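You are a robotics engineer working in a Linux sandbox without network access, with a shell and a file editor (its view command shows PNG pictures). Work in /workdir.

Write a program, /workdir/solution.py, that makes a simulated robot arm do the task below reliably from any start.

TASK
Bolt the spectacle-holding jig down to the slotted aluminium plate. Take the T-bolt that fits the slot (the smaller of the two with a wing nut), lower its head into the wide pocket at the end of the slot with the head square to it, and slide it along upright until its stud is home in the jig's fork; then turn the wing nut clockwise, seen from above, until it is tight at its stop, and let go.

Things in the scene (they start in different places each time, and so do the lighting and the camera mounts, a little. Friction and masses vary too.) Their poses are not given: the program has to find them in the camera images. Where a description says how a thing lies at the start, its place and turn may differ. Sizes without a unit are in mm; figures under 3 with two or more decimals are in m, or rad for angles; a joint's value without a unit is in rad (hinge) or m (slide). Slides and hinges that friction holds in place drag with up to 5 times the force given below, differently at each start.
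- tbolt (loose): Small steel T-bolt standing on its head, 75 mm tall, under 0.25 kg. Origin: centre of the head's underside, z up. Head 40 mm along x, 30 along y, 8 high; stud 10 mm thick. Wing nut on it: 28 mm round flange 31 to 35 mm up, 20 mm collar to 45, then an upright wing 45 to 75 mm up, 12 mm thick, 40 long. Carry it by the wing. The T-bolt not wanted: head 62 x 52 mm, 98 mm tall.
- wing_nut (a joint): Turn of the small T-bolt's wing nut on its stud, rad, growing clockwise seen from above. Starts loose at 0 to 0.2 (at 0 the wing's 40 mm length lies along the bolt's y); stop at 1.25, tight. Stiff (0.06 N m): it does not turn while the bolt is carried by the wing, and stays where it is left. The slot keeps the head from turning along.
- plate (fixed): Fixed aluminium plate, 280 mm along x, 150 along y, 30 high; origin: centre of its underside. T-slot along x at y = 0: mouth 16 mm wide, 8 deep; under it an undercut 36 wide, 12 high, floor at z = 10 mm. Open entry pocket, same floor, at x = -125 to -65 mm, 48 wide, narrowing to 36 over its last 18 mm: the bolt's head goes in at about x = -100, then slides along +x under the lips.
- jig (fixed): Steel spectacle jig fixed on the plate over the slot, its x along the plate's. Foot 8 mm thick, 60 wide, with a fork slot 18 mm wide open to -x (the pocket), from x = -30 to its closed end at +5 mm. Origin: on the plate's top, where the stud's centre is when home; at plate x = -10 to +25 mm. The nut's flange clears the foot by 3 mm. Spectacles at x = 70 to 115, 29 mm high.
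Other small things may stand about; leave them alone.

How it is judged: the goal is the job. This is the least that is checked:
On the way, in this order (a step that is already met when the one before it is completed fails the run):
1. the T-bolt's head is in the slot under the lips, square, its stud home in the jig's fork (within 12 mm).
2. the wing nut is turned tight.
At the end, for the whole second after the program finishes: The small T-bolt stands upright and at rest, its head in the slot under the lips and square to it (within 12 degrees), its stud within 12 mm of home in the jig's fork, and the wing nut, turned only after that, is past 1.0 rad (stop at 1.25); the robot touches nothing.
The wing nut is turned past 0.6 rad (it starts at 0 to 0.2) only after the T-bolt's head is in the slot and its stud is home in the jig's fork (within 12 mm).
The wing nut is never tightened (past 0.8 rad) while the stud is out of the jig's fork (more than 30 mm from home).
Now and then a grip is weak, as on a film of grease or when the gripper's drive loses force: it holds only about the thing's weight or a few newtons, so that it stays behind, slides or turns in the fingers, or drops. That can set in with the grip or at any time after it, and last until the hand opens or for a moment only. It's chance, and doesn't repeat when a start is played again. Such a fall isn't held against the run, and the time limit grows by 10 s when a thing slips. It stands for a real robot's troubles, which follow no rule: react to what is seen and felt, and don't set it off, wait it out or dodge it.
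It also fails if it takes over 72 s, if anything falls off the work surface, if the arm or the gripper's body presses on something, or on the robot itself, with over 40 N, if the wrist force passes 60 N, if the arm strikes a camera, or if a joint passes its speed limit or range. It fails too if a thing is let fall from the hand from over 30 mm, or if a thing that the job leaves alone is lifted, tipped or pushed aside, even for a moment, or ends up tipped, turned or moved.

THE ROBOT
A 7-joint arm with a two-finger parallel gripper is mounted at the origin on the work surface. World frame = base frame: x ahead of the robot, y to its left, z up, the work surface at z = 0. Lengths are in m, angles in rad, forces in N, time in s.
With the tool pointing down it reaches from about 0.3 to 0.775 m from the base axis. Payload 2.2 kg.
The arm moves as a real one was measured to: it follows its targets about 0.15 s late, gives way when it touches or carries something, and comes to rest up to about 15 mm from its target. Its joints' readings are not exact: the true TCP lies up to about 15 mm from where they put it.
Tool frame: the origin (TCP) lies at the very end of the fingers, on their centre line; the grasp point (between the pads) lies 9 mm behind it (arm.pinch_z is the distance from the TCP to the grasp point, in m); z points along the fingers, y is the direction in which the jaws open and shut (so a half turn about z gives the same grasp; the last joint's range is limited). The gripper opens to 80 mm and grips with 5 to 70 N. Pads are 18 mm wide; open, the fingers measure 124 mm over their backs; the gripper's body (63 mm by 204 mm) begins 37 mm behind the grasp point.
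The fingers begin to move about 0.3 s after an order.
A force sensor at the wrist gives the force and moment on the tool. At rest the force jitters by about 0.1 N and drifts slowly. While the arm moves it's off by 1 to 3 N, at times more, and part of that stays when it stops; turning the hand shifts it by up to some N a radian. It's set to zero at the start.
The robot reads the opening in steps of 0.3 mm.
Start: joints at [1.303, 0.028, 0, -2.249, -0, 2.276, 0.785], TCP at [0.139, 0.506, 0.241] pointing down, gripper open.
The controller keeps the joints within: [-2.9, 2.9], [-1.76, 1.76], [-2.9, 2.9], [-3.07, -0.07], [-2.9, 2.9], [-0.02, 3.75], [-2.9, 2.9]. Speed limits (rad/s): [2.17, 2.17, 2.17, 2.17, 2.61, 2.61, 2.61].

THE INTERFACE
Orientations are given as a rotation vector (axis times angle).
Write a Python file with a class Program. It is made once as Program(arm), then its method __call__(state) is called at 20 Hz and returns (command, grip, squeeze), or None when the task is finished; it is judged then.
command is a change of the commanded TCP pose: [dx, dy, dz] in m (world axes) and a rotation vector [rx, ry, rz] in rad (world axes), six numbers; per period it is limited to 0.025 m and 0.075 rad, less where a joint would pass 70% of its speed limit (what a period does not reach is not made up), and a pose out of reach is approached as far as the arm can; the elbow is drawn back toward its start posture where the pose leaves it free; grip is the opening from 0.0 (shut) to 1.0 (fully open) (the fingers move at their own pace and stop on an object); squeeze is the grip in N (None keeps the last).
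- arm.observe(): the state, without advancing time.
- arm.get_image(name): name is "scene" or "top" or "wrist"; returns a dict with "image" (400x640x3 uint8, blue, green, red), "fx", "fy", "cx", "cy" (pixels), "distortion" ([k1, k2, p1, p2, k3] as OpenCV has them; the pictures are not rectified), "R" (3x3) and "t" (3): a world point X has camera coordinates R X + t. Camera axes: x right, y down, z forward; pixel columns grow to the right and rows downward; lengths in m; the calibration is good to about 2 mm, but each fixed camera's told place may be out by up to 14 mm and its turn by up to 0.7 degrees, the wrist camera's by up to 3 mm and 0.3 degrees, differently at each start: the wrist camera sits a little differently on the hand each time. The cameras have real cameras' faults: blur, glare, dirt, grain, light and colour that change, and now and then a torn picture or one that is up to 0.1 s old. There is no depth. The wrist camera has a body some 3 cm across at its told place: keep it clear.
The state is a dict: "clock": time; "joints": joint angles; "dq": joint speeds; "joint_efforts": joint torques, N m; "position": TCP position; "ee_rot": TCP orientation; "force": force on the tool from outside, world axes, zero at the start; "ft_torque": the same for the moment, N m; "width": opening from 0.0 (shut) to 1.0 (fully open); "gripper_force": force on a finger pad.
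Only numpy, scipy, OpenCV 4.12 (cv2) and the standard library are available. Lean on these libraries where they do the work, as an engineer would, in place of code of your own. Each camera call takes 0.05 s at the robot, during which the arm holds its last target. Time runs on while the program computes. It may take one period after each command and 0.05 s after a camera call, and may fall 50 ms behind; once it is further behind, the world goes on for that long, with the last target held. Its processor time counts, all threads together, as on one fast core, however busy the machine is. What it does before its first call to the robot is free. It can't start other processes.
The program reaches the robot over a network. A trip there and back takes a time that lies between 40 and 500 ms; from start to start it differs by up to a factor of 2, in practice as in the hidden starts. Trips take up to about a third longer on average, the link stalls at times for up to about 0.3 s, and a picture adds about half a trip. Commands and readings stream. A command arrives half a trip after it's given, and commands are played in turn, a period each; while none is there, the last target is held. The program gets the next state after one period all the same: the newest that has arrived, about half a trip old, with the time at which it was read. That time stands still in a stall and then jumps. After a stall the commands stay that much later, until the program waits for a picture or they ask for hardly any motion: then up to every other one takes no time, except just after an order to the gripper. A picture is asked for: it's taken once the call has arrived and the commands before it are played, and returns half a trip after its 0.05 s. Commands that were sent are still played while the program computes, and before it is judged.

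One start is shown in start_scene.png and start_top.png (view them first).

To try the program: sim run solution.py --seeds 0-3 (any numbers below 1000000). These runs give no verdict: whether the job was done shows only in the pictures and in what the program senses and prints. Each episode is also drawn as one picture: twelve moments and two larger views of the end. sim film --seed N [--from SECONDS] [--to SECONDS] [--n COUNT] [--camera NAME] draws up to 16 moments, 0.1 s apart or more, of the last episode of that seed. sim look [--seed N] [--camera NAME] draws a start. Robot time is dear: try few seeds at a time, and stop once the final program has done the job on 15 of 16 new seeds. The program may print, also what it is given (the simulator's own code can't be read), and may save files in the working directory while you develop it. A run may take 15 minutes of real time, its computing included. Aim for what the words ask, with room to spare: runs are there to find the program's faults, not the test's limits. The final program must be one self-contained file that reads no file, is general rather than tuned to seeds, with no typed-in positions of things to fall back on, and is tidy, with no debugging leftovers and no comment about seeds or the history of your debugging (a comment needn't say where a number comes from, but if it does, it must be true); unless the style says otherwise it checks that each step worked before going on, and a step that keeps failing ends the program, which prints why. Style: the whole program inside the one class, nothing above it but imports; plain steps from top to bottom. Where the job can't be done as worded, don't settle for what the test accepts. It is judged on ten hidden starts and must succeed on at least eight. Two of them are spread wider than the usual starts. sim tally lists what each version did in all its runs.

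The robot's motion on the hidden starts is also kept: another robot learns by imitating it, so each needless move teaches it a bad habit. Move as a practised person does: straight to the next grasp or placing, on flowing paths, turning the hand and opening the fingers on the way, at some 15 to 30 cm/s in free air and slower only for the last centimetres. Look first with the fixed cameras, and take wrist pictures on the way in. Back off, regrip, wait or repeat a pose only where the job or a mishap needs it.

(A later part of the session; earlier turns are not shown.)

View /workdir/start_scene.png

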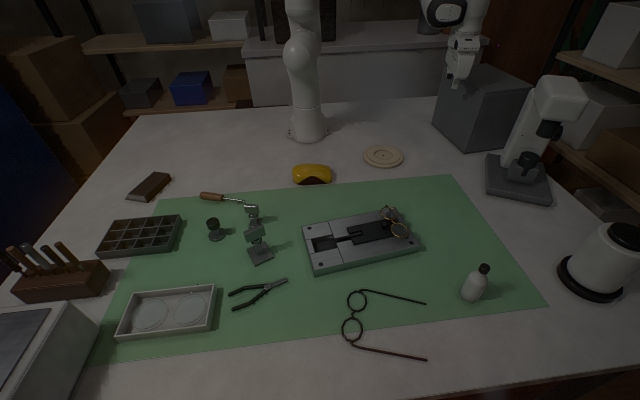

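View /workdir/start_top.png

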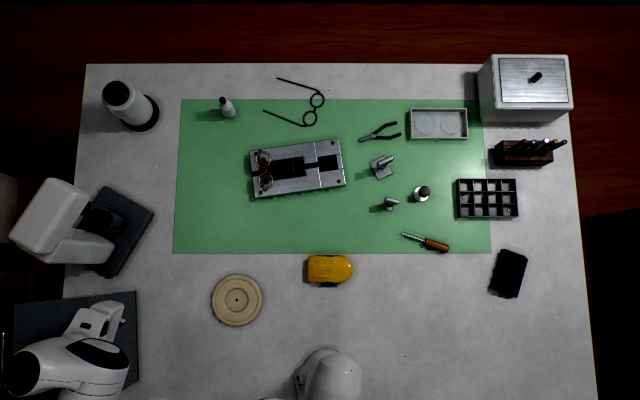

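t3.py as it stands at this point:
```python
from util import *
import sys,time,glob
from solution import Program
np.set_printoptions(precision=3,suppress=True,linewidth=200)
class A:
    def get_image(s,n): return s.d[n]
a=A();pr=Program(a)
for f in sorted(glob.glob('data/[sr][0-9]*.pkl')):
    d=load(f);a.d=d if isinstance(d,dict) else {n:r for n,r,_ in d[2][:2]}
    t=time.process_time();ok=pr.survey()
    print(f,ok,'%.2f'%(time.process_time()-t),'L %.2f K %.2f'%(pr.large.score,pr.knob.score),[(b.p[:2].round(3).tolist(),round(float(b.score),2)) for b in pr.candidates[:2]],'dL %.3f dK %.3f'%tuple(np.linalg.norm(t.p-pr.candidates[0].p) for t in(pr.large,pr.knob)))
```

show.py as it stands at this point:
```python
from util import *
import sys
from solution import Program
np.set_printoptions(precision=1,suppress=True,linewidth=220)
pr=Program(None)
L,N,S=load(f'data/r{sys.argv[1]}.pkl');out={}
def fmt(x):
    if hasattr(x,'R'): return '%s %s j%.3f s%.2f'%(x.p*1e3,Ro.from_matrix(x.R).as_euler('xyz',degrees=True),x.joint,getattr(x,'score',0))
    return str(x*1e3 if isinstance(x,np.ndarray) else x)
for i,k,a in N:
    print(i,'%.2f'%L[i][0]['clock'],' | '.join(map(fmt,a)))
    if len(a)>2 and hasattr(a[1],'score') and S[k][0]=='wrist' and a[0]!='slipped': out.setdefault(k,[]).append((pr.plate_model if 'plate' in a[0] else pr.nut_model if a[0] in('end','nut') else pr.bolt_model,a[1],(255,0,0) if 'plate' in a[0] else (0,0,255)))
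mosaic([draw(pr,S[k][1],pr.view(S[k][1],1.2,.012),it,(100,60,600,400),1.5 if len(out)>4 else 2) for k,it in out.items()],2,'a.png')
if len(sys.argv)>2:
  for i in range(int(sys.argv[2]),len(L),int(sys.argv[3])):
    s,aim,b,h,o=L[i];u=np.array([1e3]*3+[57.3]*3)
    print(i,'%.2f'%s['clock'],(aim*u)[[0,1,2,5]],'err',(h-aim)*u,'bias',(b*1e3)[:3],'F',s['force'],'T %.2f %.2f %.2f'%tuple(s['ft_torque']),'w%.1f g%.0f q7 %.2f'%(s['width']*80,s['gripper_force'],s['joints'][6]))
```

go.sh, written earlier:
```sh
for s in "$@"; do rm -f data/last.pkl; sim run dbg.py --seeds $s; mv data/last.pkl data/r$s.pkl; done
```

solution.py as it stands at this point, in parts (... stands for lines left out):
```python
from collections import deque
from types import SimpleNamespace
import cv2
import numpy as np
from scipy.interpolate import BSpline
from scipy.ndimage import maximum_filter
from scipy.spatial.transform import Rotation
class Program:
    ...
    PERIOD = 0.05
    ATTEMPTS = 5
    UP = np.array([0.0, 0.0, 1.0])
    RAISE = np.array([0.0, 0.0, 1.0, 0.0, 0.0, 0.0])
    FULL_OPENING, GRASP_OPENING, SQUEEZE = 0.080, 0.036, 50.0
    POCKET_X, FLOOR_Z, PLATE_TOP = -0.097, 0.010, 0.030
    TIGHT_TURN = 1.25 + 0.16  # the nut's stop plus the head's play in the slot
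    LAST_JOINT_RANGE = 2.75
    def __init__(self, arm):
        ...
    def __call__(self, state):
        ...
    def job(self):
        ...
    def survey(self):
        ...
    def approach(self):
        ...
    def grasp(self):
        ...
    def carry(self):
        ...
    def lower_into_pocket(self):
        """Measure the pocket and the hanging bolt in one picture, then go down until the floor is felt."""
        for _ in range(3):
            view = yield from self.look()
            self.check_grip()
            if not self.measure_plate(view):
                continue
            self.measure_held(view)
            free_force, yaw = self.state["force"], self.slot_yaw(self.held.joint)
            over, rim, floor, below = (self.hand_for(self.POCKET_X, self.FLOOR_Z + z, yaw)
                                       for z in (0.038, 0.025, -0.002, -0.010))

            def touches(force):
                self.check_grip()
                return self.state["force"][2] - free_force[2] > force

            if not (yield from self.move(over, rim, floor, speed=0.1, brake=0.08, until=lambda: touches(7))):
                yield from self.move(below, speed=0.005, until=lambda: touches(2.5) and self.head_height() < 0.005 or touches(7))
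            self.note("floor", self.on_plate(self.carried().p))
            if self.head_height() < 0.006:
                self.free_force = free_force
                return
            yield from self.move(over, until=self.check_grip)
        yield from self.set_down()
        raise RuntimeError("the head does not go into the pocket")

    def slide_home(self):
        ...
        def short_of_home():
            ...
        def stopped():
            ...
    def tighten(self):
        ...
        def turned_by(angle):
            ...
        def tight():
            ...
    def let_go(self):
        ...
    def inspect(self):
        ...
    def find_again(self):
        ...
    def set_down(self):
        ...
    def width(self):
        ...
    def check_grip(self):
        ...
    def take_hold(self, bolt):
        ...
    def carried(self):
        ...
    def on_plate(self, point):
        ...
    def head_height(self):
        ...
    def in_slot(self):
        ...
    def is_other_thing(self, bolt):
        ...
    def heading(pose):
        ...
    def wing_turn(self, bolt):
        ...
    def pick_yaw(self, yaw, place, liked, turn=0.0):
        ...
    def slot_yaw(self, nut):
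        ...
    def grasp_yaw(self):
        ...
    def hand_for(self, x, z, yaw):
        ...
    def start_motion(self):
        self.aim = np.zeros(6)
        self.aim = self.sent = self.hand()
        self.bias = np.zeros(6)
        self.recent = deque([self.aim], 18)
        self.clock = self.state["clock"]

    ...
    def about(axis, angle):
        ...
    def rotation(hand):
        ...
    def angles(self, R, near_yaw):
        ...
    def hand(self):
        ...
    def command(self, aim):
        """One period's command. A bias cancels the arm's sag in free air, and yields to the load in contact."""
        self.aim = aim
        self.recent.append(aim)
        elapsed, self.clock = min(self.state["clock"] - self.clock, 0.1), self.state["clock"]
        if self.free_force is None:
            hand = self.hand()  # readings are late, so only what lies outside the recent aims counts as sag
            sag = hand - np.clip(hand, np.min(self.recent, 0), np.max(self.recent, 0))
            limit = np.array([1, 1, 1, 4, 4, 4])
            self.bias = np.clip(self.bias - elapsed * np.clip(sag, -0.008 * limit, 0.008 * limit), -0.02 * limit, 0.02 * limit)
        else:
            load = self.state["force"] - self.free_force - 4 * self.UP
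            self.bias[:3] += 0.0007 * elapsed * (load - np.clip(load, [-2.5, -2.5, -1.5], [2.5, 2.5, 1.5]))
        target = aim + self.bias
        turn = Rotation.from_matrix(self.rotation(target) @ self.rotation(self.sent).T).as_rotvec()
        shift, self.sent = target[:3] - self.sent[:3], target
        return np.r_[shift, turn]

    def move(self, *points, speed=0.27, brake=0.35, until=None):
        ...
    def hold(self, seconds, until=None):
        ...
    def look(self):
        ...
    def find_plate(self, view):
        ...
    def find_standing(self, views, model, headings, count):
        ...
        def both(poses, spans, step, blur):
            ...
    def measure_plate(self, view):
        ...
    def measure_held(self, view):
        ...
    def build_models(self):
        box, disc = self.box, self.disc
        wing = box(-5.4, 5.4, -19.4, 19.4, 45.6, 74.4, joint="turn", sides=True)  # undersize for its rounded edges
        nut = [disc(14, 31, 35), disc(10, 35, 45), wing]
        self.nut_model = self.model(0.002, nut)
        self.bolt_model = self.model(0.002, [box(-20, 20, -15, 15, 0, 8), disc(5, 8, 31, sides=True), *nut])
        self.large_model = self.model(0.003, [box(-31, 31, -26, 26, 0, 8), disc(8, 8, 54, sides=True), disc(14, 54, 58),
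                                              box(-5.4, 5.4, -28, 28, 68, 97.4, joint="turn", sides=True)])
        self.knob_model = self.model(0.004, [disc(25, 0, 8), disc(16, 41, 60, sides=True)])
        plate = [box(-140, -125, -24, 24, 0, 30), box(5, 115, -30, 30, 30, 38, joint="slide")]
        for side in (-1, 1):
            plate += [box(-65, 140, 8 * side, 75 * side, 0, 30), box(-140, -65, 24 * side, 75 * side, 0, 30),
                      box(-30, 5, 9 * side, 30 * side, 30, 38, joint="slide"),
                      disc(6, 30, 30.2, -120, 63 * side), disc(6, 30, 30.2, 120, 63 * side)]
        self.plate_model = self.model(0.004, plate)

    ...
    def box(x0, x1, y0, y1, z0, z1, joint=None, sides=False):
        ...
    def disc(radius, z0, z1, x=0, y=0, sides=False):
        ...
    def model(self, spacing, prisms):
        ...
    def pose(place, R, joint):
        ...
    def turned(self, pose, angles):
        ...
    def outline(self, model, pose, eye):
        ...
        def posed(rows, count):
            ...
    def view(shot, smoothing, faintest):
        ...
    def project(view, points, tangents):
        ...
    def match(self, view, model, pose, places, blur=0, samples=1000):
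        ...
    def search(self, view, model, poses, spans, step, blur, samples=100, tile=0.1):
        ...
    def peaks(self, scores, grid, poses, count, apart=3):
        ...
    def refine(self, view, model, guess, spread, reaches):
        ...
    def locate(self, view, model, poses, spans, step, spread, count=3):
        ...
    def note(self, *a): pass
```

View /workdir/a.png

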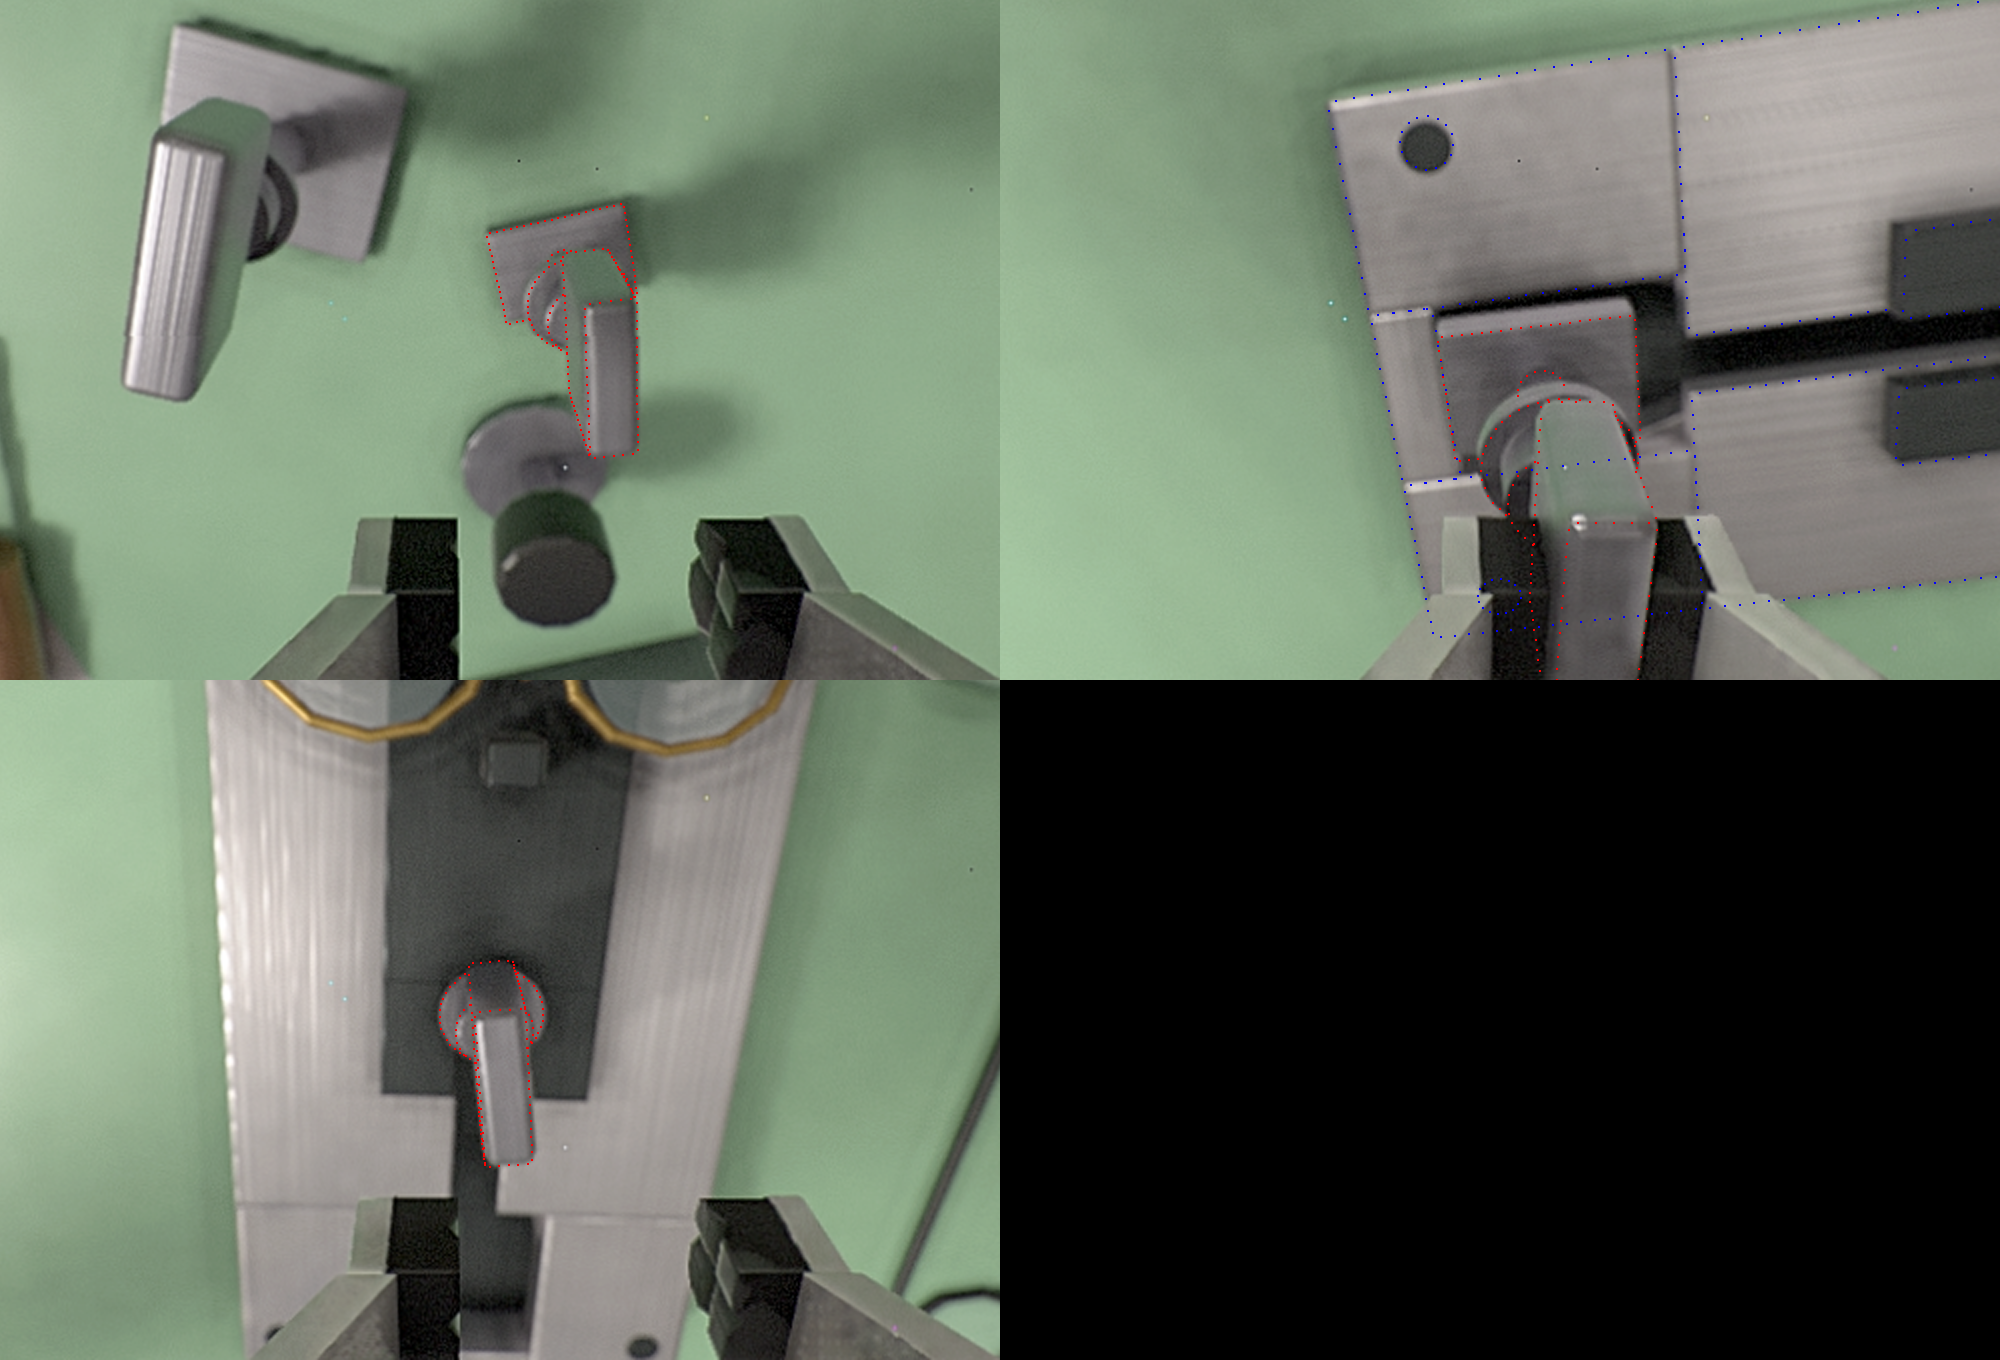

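```bash
cd /workdir; python3 - <<'E'
s=open('solution.py').read()
s=s.replace('''        self.aim = aim
        self.recent.append(aim)
''','''        rise, self.aim = aim[2] - self.aim[2], aim
        self.recent.append(aim)
''')
s=s.replace('''            limit = np.array([1, 1, 1, 4, 4, 4])
''','''            sag *= np.ptp(self.recent, axis=0)[:3].max() < 0.13
            self.rising = np.clip(self.rising + rise / 0.02, -1, 1)
            limit = np.array([1, 1, 1, 4, 4, 4])
''')
s=s.replace('''        target = aim + self.bias
''','''        target = aim + self.bias
        target[:2] -= 0.0045 * self.rising * aim[:2] / np.linalg.norm(aim[:2])  # friction leaves a rising hand further out
''')
s=s.replace("        self.bias = np.zeros(6)\n","        self.bias, self.rising = np.zeros(6), 0.0\n")
s=s.replace("(0.038, 0.025, -0.002, -0.010)","(0.038, 0.025, -0.003, -0.012)").replace("below, speed=0.005","below, speed=0.007")
s=s.replace("box(-20, 20, -15, 15, 0, 8), disc(5","box(-20, 20, -15, 15, 0, 8, sides=True), disc(5")
open('solution.py','w').write(s)
E
OMP_NUM_THREADS=1 python3 t3.py | cut -c1-110; sh go.sh 0 1 2 5 9 11 | grep -v -e '1 run' -e printed -e drawn; for s in 0 1 2 5 9 11; do echo == $s; python3 show.py $s | grep -v survey; cp a.png a$s.png; done
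```

```text
data/r3.pkl True 1.05 L 0.47 K 0.77 [([0.407, -0.183], 0.48), ([0.552, -0.383], 0.25)] dL 0.205 dK 0.227
data/r4.pkl True 0.97 L 0.52 K 0.70 [([0.547, -0.25], 0.44), ([0.565, -0.429], 0.31)] dL 0.089 dK 0.072
data/s0.pkl True 1.06 L 0.41 K 0.79 [([0.588, -0.29], 0.48), ([0.468, -0.456], 0.28)] dL 0.108 dK 0.125
data/s1.pkl True 1.22 L 0.53 K 0.81 [([0.493, -0.105], 0.49), ([0.48, -0.428], 0.28)] dL 0.190 dK 0.119
data/s10.pkl True 1.14 L 0.48 K 0.82 [([0.418, -0.128], 0.45), ([0.561, -0.418], 0.24)] dL 0.200 dK 0.169
data/s11.pkl True 1.25 L 0.48 K 0.63 [([0.46, -0.234], 0.35), ([0.568, -0.427], 0.29)] dL 0.123 dK 0.091
data/s12.pkl True 1.09 L 0.46 K 0.73 [([0.42, -0.105], 0.38), ([0.477, -0.441], 0.25)] dL 0.229 dK 0.258
data/s13.pkl True 1.04 L 0.49 K 0.75 [([0.597, -0.137], 0.37), ([0.486, -0.442], 0.25)] dL 0.163 dK 0.091
data/s14.pkl True 1.15 L 0.50 K 0.71 [([0.573, -0.12], 0.46), ([0.379, -0.355], 0.27)] dL 0.172 dK 0.083
data/s15.pkl True 1.26 L 0.48 K 0.76 [([0.5, -0.27], 0.45), ([0.363, -0.325], 0.27)] dL 0.109 dK 0.117
data/s2.pkl True 1.26 L 0.47 K 0.70 [([0.51, -0.275], 0.43), ([0.482, -0.432], 0.25)] dL 0.098 dK 0.092
data/s3.pkl True 1.18 L 0.46 K 0.77 [([0.407, -0.183], 0.47), ([0.554, -0.383], 0.26)] dL 0.205 dK 0.227
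data/s4.pkl True 1.15 L 0.52 K 0.72 [([0.553, -0.252], 0.44), ([0.575, -0.429], 0.33)] dL 0.088 dK 0.071
data/s5.pkl True 1.29 L 0.46 K 0.77 [([0.485, -0.297], 0.43), ([0.33, 0.026], 0.21)] dL 0.183 dK 0.077
data/s6.pkl True 1.18 L 0.53 K 0.78 [([0.562, -0.157], 0.47), ([0.508, -0.435], 0.27)] dL 0.152 dK 0.089
data/s7.pkl True 1.17 L 0.56 K 0.74 [([0.503, -0.19], 0.52), ([0.566, -0.424], 0.24)] dL 0.096 dK 0.113
data/s8.pkl True 1.16 L 0.53 K 0.72 [([0.48, -0.21], 0.45), ([0.726, -0.297], 0.26)] dL 0.124 dK 0.083
data/s9.pkl True 1.25 L 0.41 K 0.75 [([0.553, -0.315], 0.47), ([0.51, -0.44], 0.26)] dL 0.099 dK 0.212
seed 0: ran (22.53 s, 1.33 s of it while the program computed)
  peaks (forces smoothed over 0.04 s; joint_speed as a share of its limit): {'wrist_N': 15.61, 'joint_speed': 0.35}
    Done: the T-bolt is home and tight.
seed 1: ran (23.68 s, 1.94 s of it while the program computed)
  peaks (forces smoothed over 0.04 s; joint_speed as a share of its limit): {'wrist_N': 17.64, 'joint_speed': 0.24}
    13.6 s: the stud did not come home in the fork.
    17.2 s: the bolt is not to be seen where it was lost.
    18.8 s: the bolt is not to be seen where it was lost.
    20.4 s: the bolt is not to be seen where it was lost.
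    22.0 s: the bolt is not to be seen where it was lost.
    Stopped: that step kept failing.
seed 2: ran (22.97 s, 1.28 s of it while the program computed)
  peaks (forces smoothed over 0.04 s; joint_speed as a share of its limit): {'wrist_N': 12.95, 'joint_speed': 0.35}
    Done: the T-bolt is home and tight.
seed 5: ran (23.22 s, 1.07 s of it while the program computed)
  peaks (forces smoothed over 0.04 s; joint_speed as a share of its limit): {'wrist_N': 18.1, 'joint_speed': 0.41}
    Done: the T-bolt is home and tight.
seed 9: ran (31.5 s, 1.55 s of it while the program computed)
  peaks (forces smoothed over 0.04 s; joint_speed as a share of its limit): {'wrist_N': 19.48, 'joint_speed': 0.34}
    16.2 s: the stud did not come home in the fork.
    Done: the T-bolt is home and tight.
seed 11: ran (22.81 s, 1.37 s of it while the program computed)
  peaks (forces smoothed over 0.04 s; joint_speed as a share of its limit): {'wrist_N': 18.1, 'joint_speed': 0.69}
    Done: the T-bolt is home and tight.
== 0
100 6.64 bolt | [ 592.8 -292.2    6.6] [  0.2   0.1 166.9] j0.033 s0.73 | [ 588. -292.    0.] [  0.    0.  168.8] j0.100 s0.48
137 8.93 held | [-0.3  0.8 55.7] [-179.6    0.    88.1] j0.033 s0.00 | [ 1.1 -1.   0.7  6.6  7.7  9.3]
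185 11.32 plate | [541.5   7.8   5. ] [-0.1 -0.3 72.1] j0.019 s0.59 | [541.1  15.    6.6] [-0.  -0.  72.9] j0.017 s0.00
185 11.32 inhand | [506.5 -74.4  58.5] [   0.4    0.5 -109.3] j0.040 s0.53 | [507.3 -75.1  58.1] [   0.1    0.1 -109.1] j0.033 s0.00
185 11.32 slipped | [507.1 -74.4  59.2] [   0.7    0.5 -109.3] j0.039 s0.52 | [507.3 -75.1  58.1] [   0.1    0.1 -109.1] j0.033 s0.00
226 13.96 floor | [-97.2  -2.6   9.9]
282 16.74 home | [21.1 -1.6  9.9] | True
329 19.11 tight | 1.4355487597727612 | True
361 20.70 end | [544.7  32.2  10.2] [  1.   -0.1 171.7] j0.040 s0.53 | [548.9  31.2  15.3] [  1.1   0.2 172.1] j0.040 s0.00 | 1.443212110119404
== 1
80 5.72 bolt | [ 491.3 -115.2    0.5] [-0.4  0.2 33. ] j0.102 s0.74 | [ 493. -105.    0.] [ 0.   0.  33.8] j0.100 s0.49
122 8.33 held | [ 1.2  2.4 55.7] [179.2  -0.1 -95.8] j0.102 s0.00 | [  1.4   1.1   0.7  10.6  -5.8 -23.2]
167 10.55 plate | [562.1 169.8   4.3] [ -0.2   0.2 104.1] j0.002 s0.55 | [555.7 171.6   0.5] [ -0.    0.  105.8] j0.002 s0.00
167 10.55 inhand | [575.7  83.7  49.3] [ -0.5  -0.5 105.4] j0.101 s0.51 | [576.7  79.8  48.2] [ -0.1  -0.5 105.5] j0.102 s0.00
167 10.55 slipped | [576.8  84.   51. ] [ -0.8  -0.3 105.5] j0.105 s0.51 | [576.7  79.8  48.2] [ -0.1  -0.5 105.5] j0.102 s0.00
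195 12.64 floor | [-97.6   0.1   8.6]
213 13.57 home | [-82.2  -3.1   8.8] | True
247 15.26 nut | [561.1 115.   12.3] [  1.4   3.6 107.2] j0.101 s0.28 | [585.1  90.9  13.5] [  1.2   1.2 105.7] j0.101 s0.00
266 16.68 bolt again | [555.9 156.9  50.1] [ 0.6 -0.7 15.9] j0.075 s0.34 | [585.1  90.9  13.5] [  1.2   1.2 105.7] j0.101 s0.00
270 17.57 nut | [601.4  77.9  17.5] [  1.6   1.7 170.5] j0.101 s0.22 | [585.1  90.9  13.5] [  1.2   1.2 105.7] j0.101 s0.00
275 18.33 bolt again | [555.1 156.7  47.7] [ 0.6 -0.5 16.6] j0.078 s0.34 | [585.1  90.9  13.5] [  1.2   1.2 105.7] j0.101 s0.00
279 19.19 nut | [600.3  78.5  13.7] [  1.8   1.1 171.5] j0.101 s0.23 | [585.1  90.9  13.5] [  1.2   1.2 105.7] j0.101 s0.00
284 19.94 bolt again | [554.  156.9  44.3] [ 0.7 -0.4 16.8] j0.080 s0.36 | [585.1  90.9  13.5] [  1.2   1.2 105.7] j0.101 s0.00
288 20.82 nut | [600.9  78.6  13.9] [  1.3   1.7 174.5] j0.101 s0.24 | [585.1  90.9  13.5] [  1.2   1.2 105.7] j0.101 s0.00
293 21.52 bolt again | [553.3 157.1  42.5] [ 0.9 -0.3 16.4] j0.077 s0.37 | [585.1  90.9  13.5] [  1.2   1.2 105.7] j0.101 s0.00
== 2
95 6.65 bolt | [ 501.6 -284.3    1.4] [-0.3  0.2  0.1] j0.099 s0.73 | [ 510. -275.    0.] [0. 0. 0.] j0.100 s0.44
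140 9.51 held | [ 1.3  3.1 61.7] [178.8  -0.1 -95.7] j0.099 s0.00 | [ 2.8 -0.2  0.7 15.8 -3.9  0.7]
192 12.08 plate | [616.1 141.6   2.2] [ 0.7 -0.  74.2] j0.014 s0.56 | [612.4 145.    1.4] [ 0.  -0.  75.8] j0.009 s0.00
192 12.08 inhand | [585.3  55.9  52.5] [-1.6 -0.2 74. ] j0.100 s0.57 | [583.6  51.9  49.4] [-1.2 -0.2 74.1] j0.099 s0.00
192 12.08 slipped | [585.1  56.   51.5] [-2.2 -0.4 74. ] j0.102 s0.58 | [583.6  51.9  49.4] [-1.2 -0.2 74.1] j0.099 s0.00
216 13.98 floor | [-97.6  -3.9  12.4]
268 16.60 home | [15.2  0.1 13.1] | True
319 19.16 tight | 1.4398964839751016 | True
356 20.99 end | [619.2 154.5  15.7] [-1.7  2.1 -1. ] j0.100 s0.54 | [622.5 158.7  16.3] [-1.6  2.8 -2.6] j0.100 s0.00 | 1.41231435629522
== 5
81 5.94 bolt | [ 487.3 -302.3   -1.1] [  0.2  -0.3 -54.7] j0.066 s0.75 | [ 485. -297.    0.] [  0.    0.  -56.3] j0.100 s0.42
125 8.78 held | [-1.3 -1.9 54.4] [180.   -0.   86.2] j0.066 s0.00 | [ 2.5 -1.6 -0.6 10.6  1.8 21.9]
177 11.38 plate | [577.8  88.2   2.1] [-0.2  0.5 81.3] j-0.007 s0.53 | [573.   87.8  -1.1] [ 0.  0. 82.] j0.015 s0.00
177 11.38 inhand | [556.3 -10.   46.7] [ -0.7   0.2 -97.9] j0.062 s0.43 | [558.5  -6.6  46.4] [ -0.8  -0.1 -97.9] j0.066 s0.00
177 11.38 slipped | [557.2  -9.9  48.5] [ -1.2   0.  -97.9] j0.056 s0.44 | [558.5  -6.6  46.4] [ -0.8  -0.1 -97.9] j0.066 s0.00
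220 14.21 floor | [-95.9   0.2   5.9]
270 16.70 home | [-6.7  1.6  6.8] | True
324 19.41 tight | 1.4509597432125643 | True
360 21.21 end | [573.7  81.3   9.2] [   1.8   -0.1 -176.6] j0.062 s0.65 | [574.4  86.4   9. ] [   1.6    0.9 -178.3] j0.062 s0.00 | 1.4225978019104815
== 9
95 6.54 bolt | [ 542.3 -325.8    1.3] [ 0.1 -0.2 29.5] j0.142 s0.71 | [ 553. -315.    0.] [ 0.   0.  22.5] j0.100 s0.47
140 9.38 held | [-1.4  1.  55.2] [179.7  -0.  -98.2] j0.142 s0.00 | [ 1.8 -1.1  0.2  5.9  2.9 13.3]
200 12.41 plate | [525.1  -8.6   4.3] [-0.3  0.6 98.4] j0.016 s0.60 | [514.6  -6.1   1.3] [-0.  -0.  99.8] j0.013 s0.00
200 12.41 inhand | [529.7 -98.5  51.3] [-0.7 -0.3 98.5] j0.130 s0.48 | [529.2 -97.7  49.3] [ 0.2 -0.2 98.4] j0.142 s0.00
200 12.41 slipped | [530.6 -98.2  52.5] [-1.2 -0.3 98.5] j0.134 s0.49 | [529.2 -97.7  49.3] [ 0.2 -0.2 98.4] j0.142 s0.00
242 15.31 floor | [-97.3   0.7   6.3]
260 16.21 home | [-83.2  -1.5   6.7] | True
295 17.94 nut | [514.3 -63.6   7.6] [  0.2   3.1 102.9] j0.130 s0.26 | [538.7 -90.6  11.9] [-0.1  1.5 99.9] j0.130 s0.00
314 19.50 bolt again | [529.5 -46.5   7.8] [-0.1  0.8 99.1] j0.136 s0.47 | [538.7 -90.6  11.9] [-0.1  1.5 99.9] j0.130 s0.00
368 23.02 held | [-4.  2. 57.] [179.9  -0.  -97.8] j0.136 s0.00 | [ 4.1  0.9  2.   7.9 -1.9 -2.7]
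407 24.98 home | [18.2  1.1  3.3] | True
460 27.62 tight | 1.4475769264009812 | True
495 29.37 end | [520.8  12.8   4.9] [-0.8 -0.6 23.1] j0.136 s0.50 | [520.   13.8   7.8] [-0.7 -0.2 23.3] j0.136 s0.00 | 1.4502191979869437
== 11
81 5.94 bolt | [ 472.9 -232.3   -0.5] [-0.1  0.1 83.9] j0.113 s0.75 | [ 457. -235.    0.] [ 0.  0. 90.] j0.100 s0.49
131 9.17 held | [ 1.3 -0.3 55.9] [-179.8    0.    83.5] j0.113 s0.00 | [ 1.  -0.6  0.9  7.5 -7.1  5.7]
184 11.80 plate | [507.9 222.2   3.4] [-0.8  0.2 72.8] j-0.005 s0.43 | [503.  224.6  -0.5] [ 0.   0.  73.9] j-0.002 s0.00
184 11.80 inhand | [469.4 132.1  50.7] [ 0.8  0.6 73.9] j0.120 s0.49 | [471.4 131.7  48.3] [ 1.   0.2 73.8] j0.113 s0.00
184 11.80 slipped | [468.8 132.   52. ] [ 0.4  0.8 73.9] j0.105 s0.46 | [471.4 131.7  48.3] [ 1.   0.2 73.8] j0.113 s0.00
223 14.43 floor | [-96.5  -0.6   7.5]
261 16.32 home | [-3.8 -0.5  8.5] | True
314 18.98 tight | 1.4581632199298384 | True
350 20.77 end | [501.4 213.4  12. ] [-1.2  0.2 -2.3] j0.120 s0.66 | [502.4 218.6  12.3] [-1.2 -1.1 -3.9] j0.120 s0.00 | 1.4293586033757328
```

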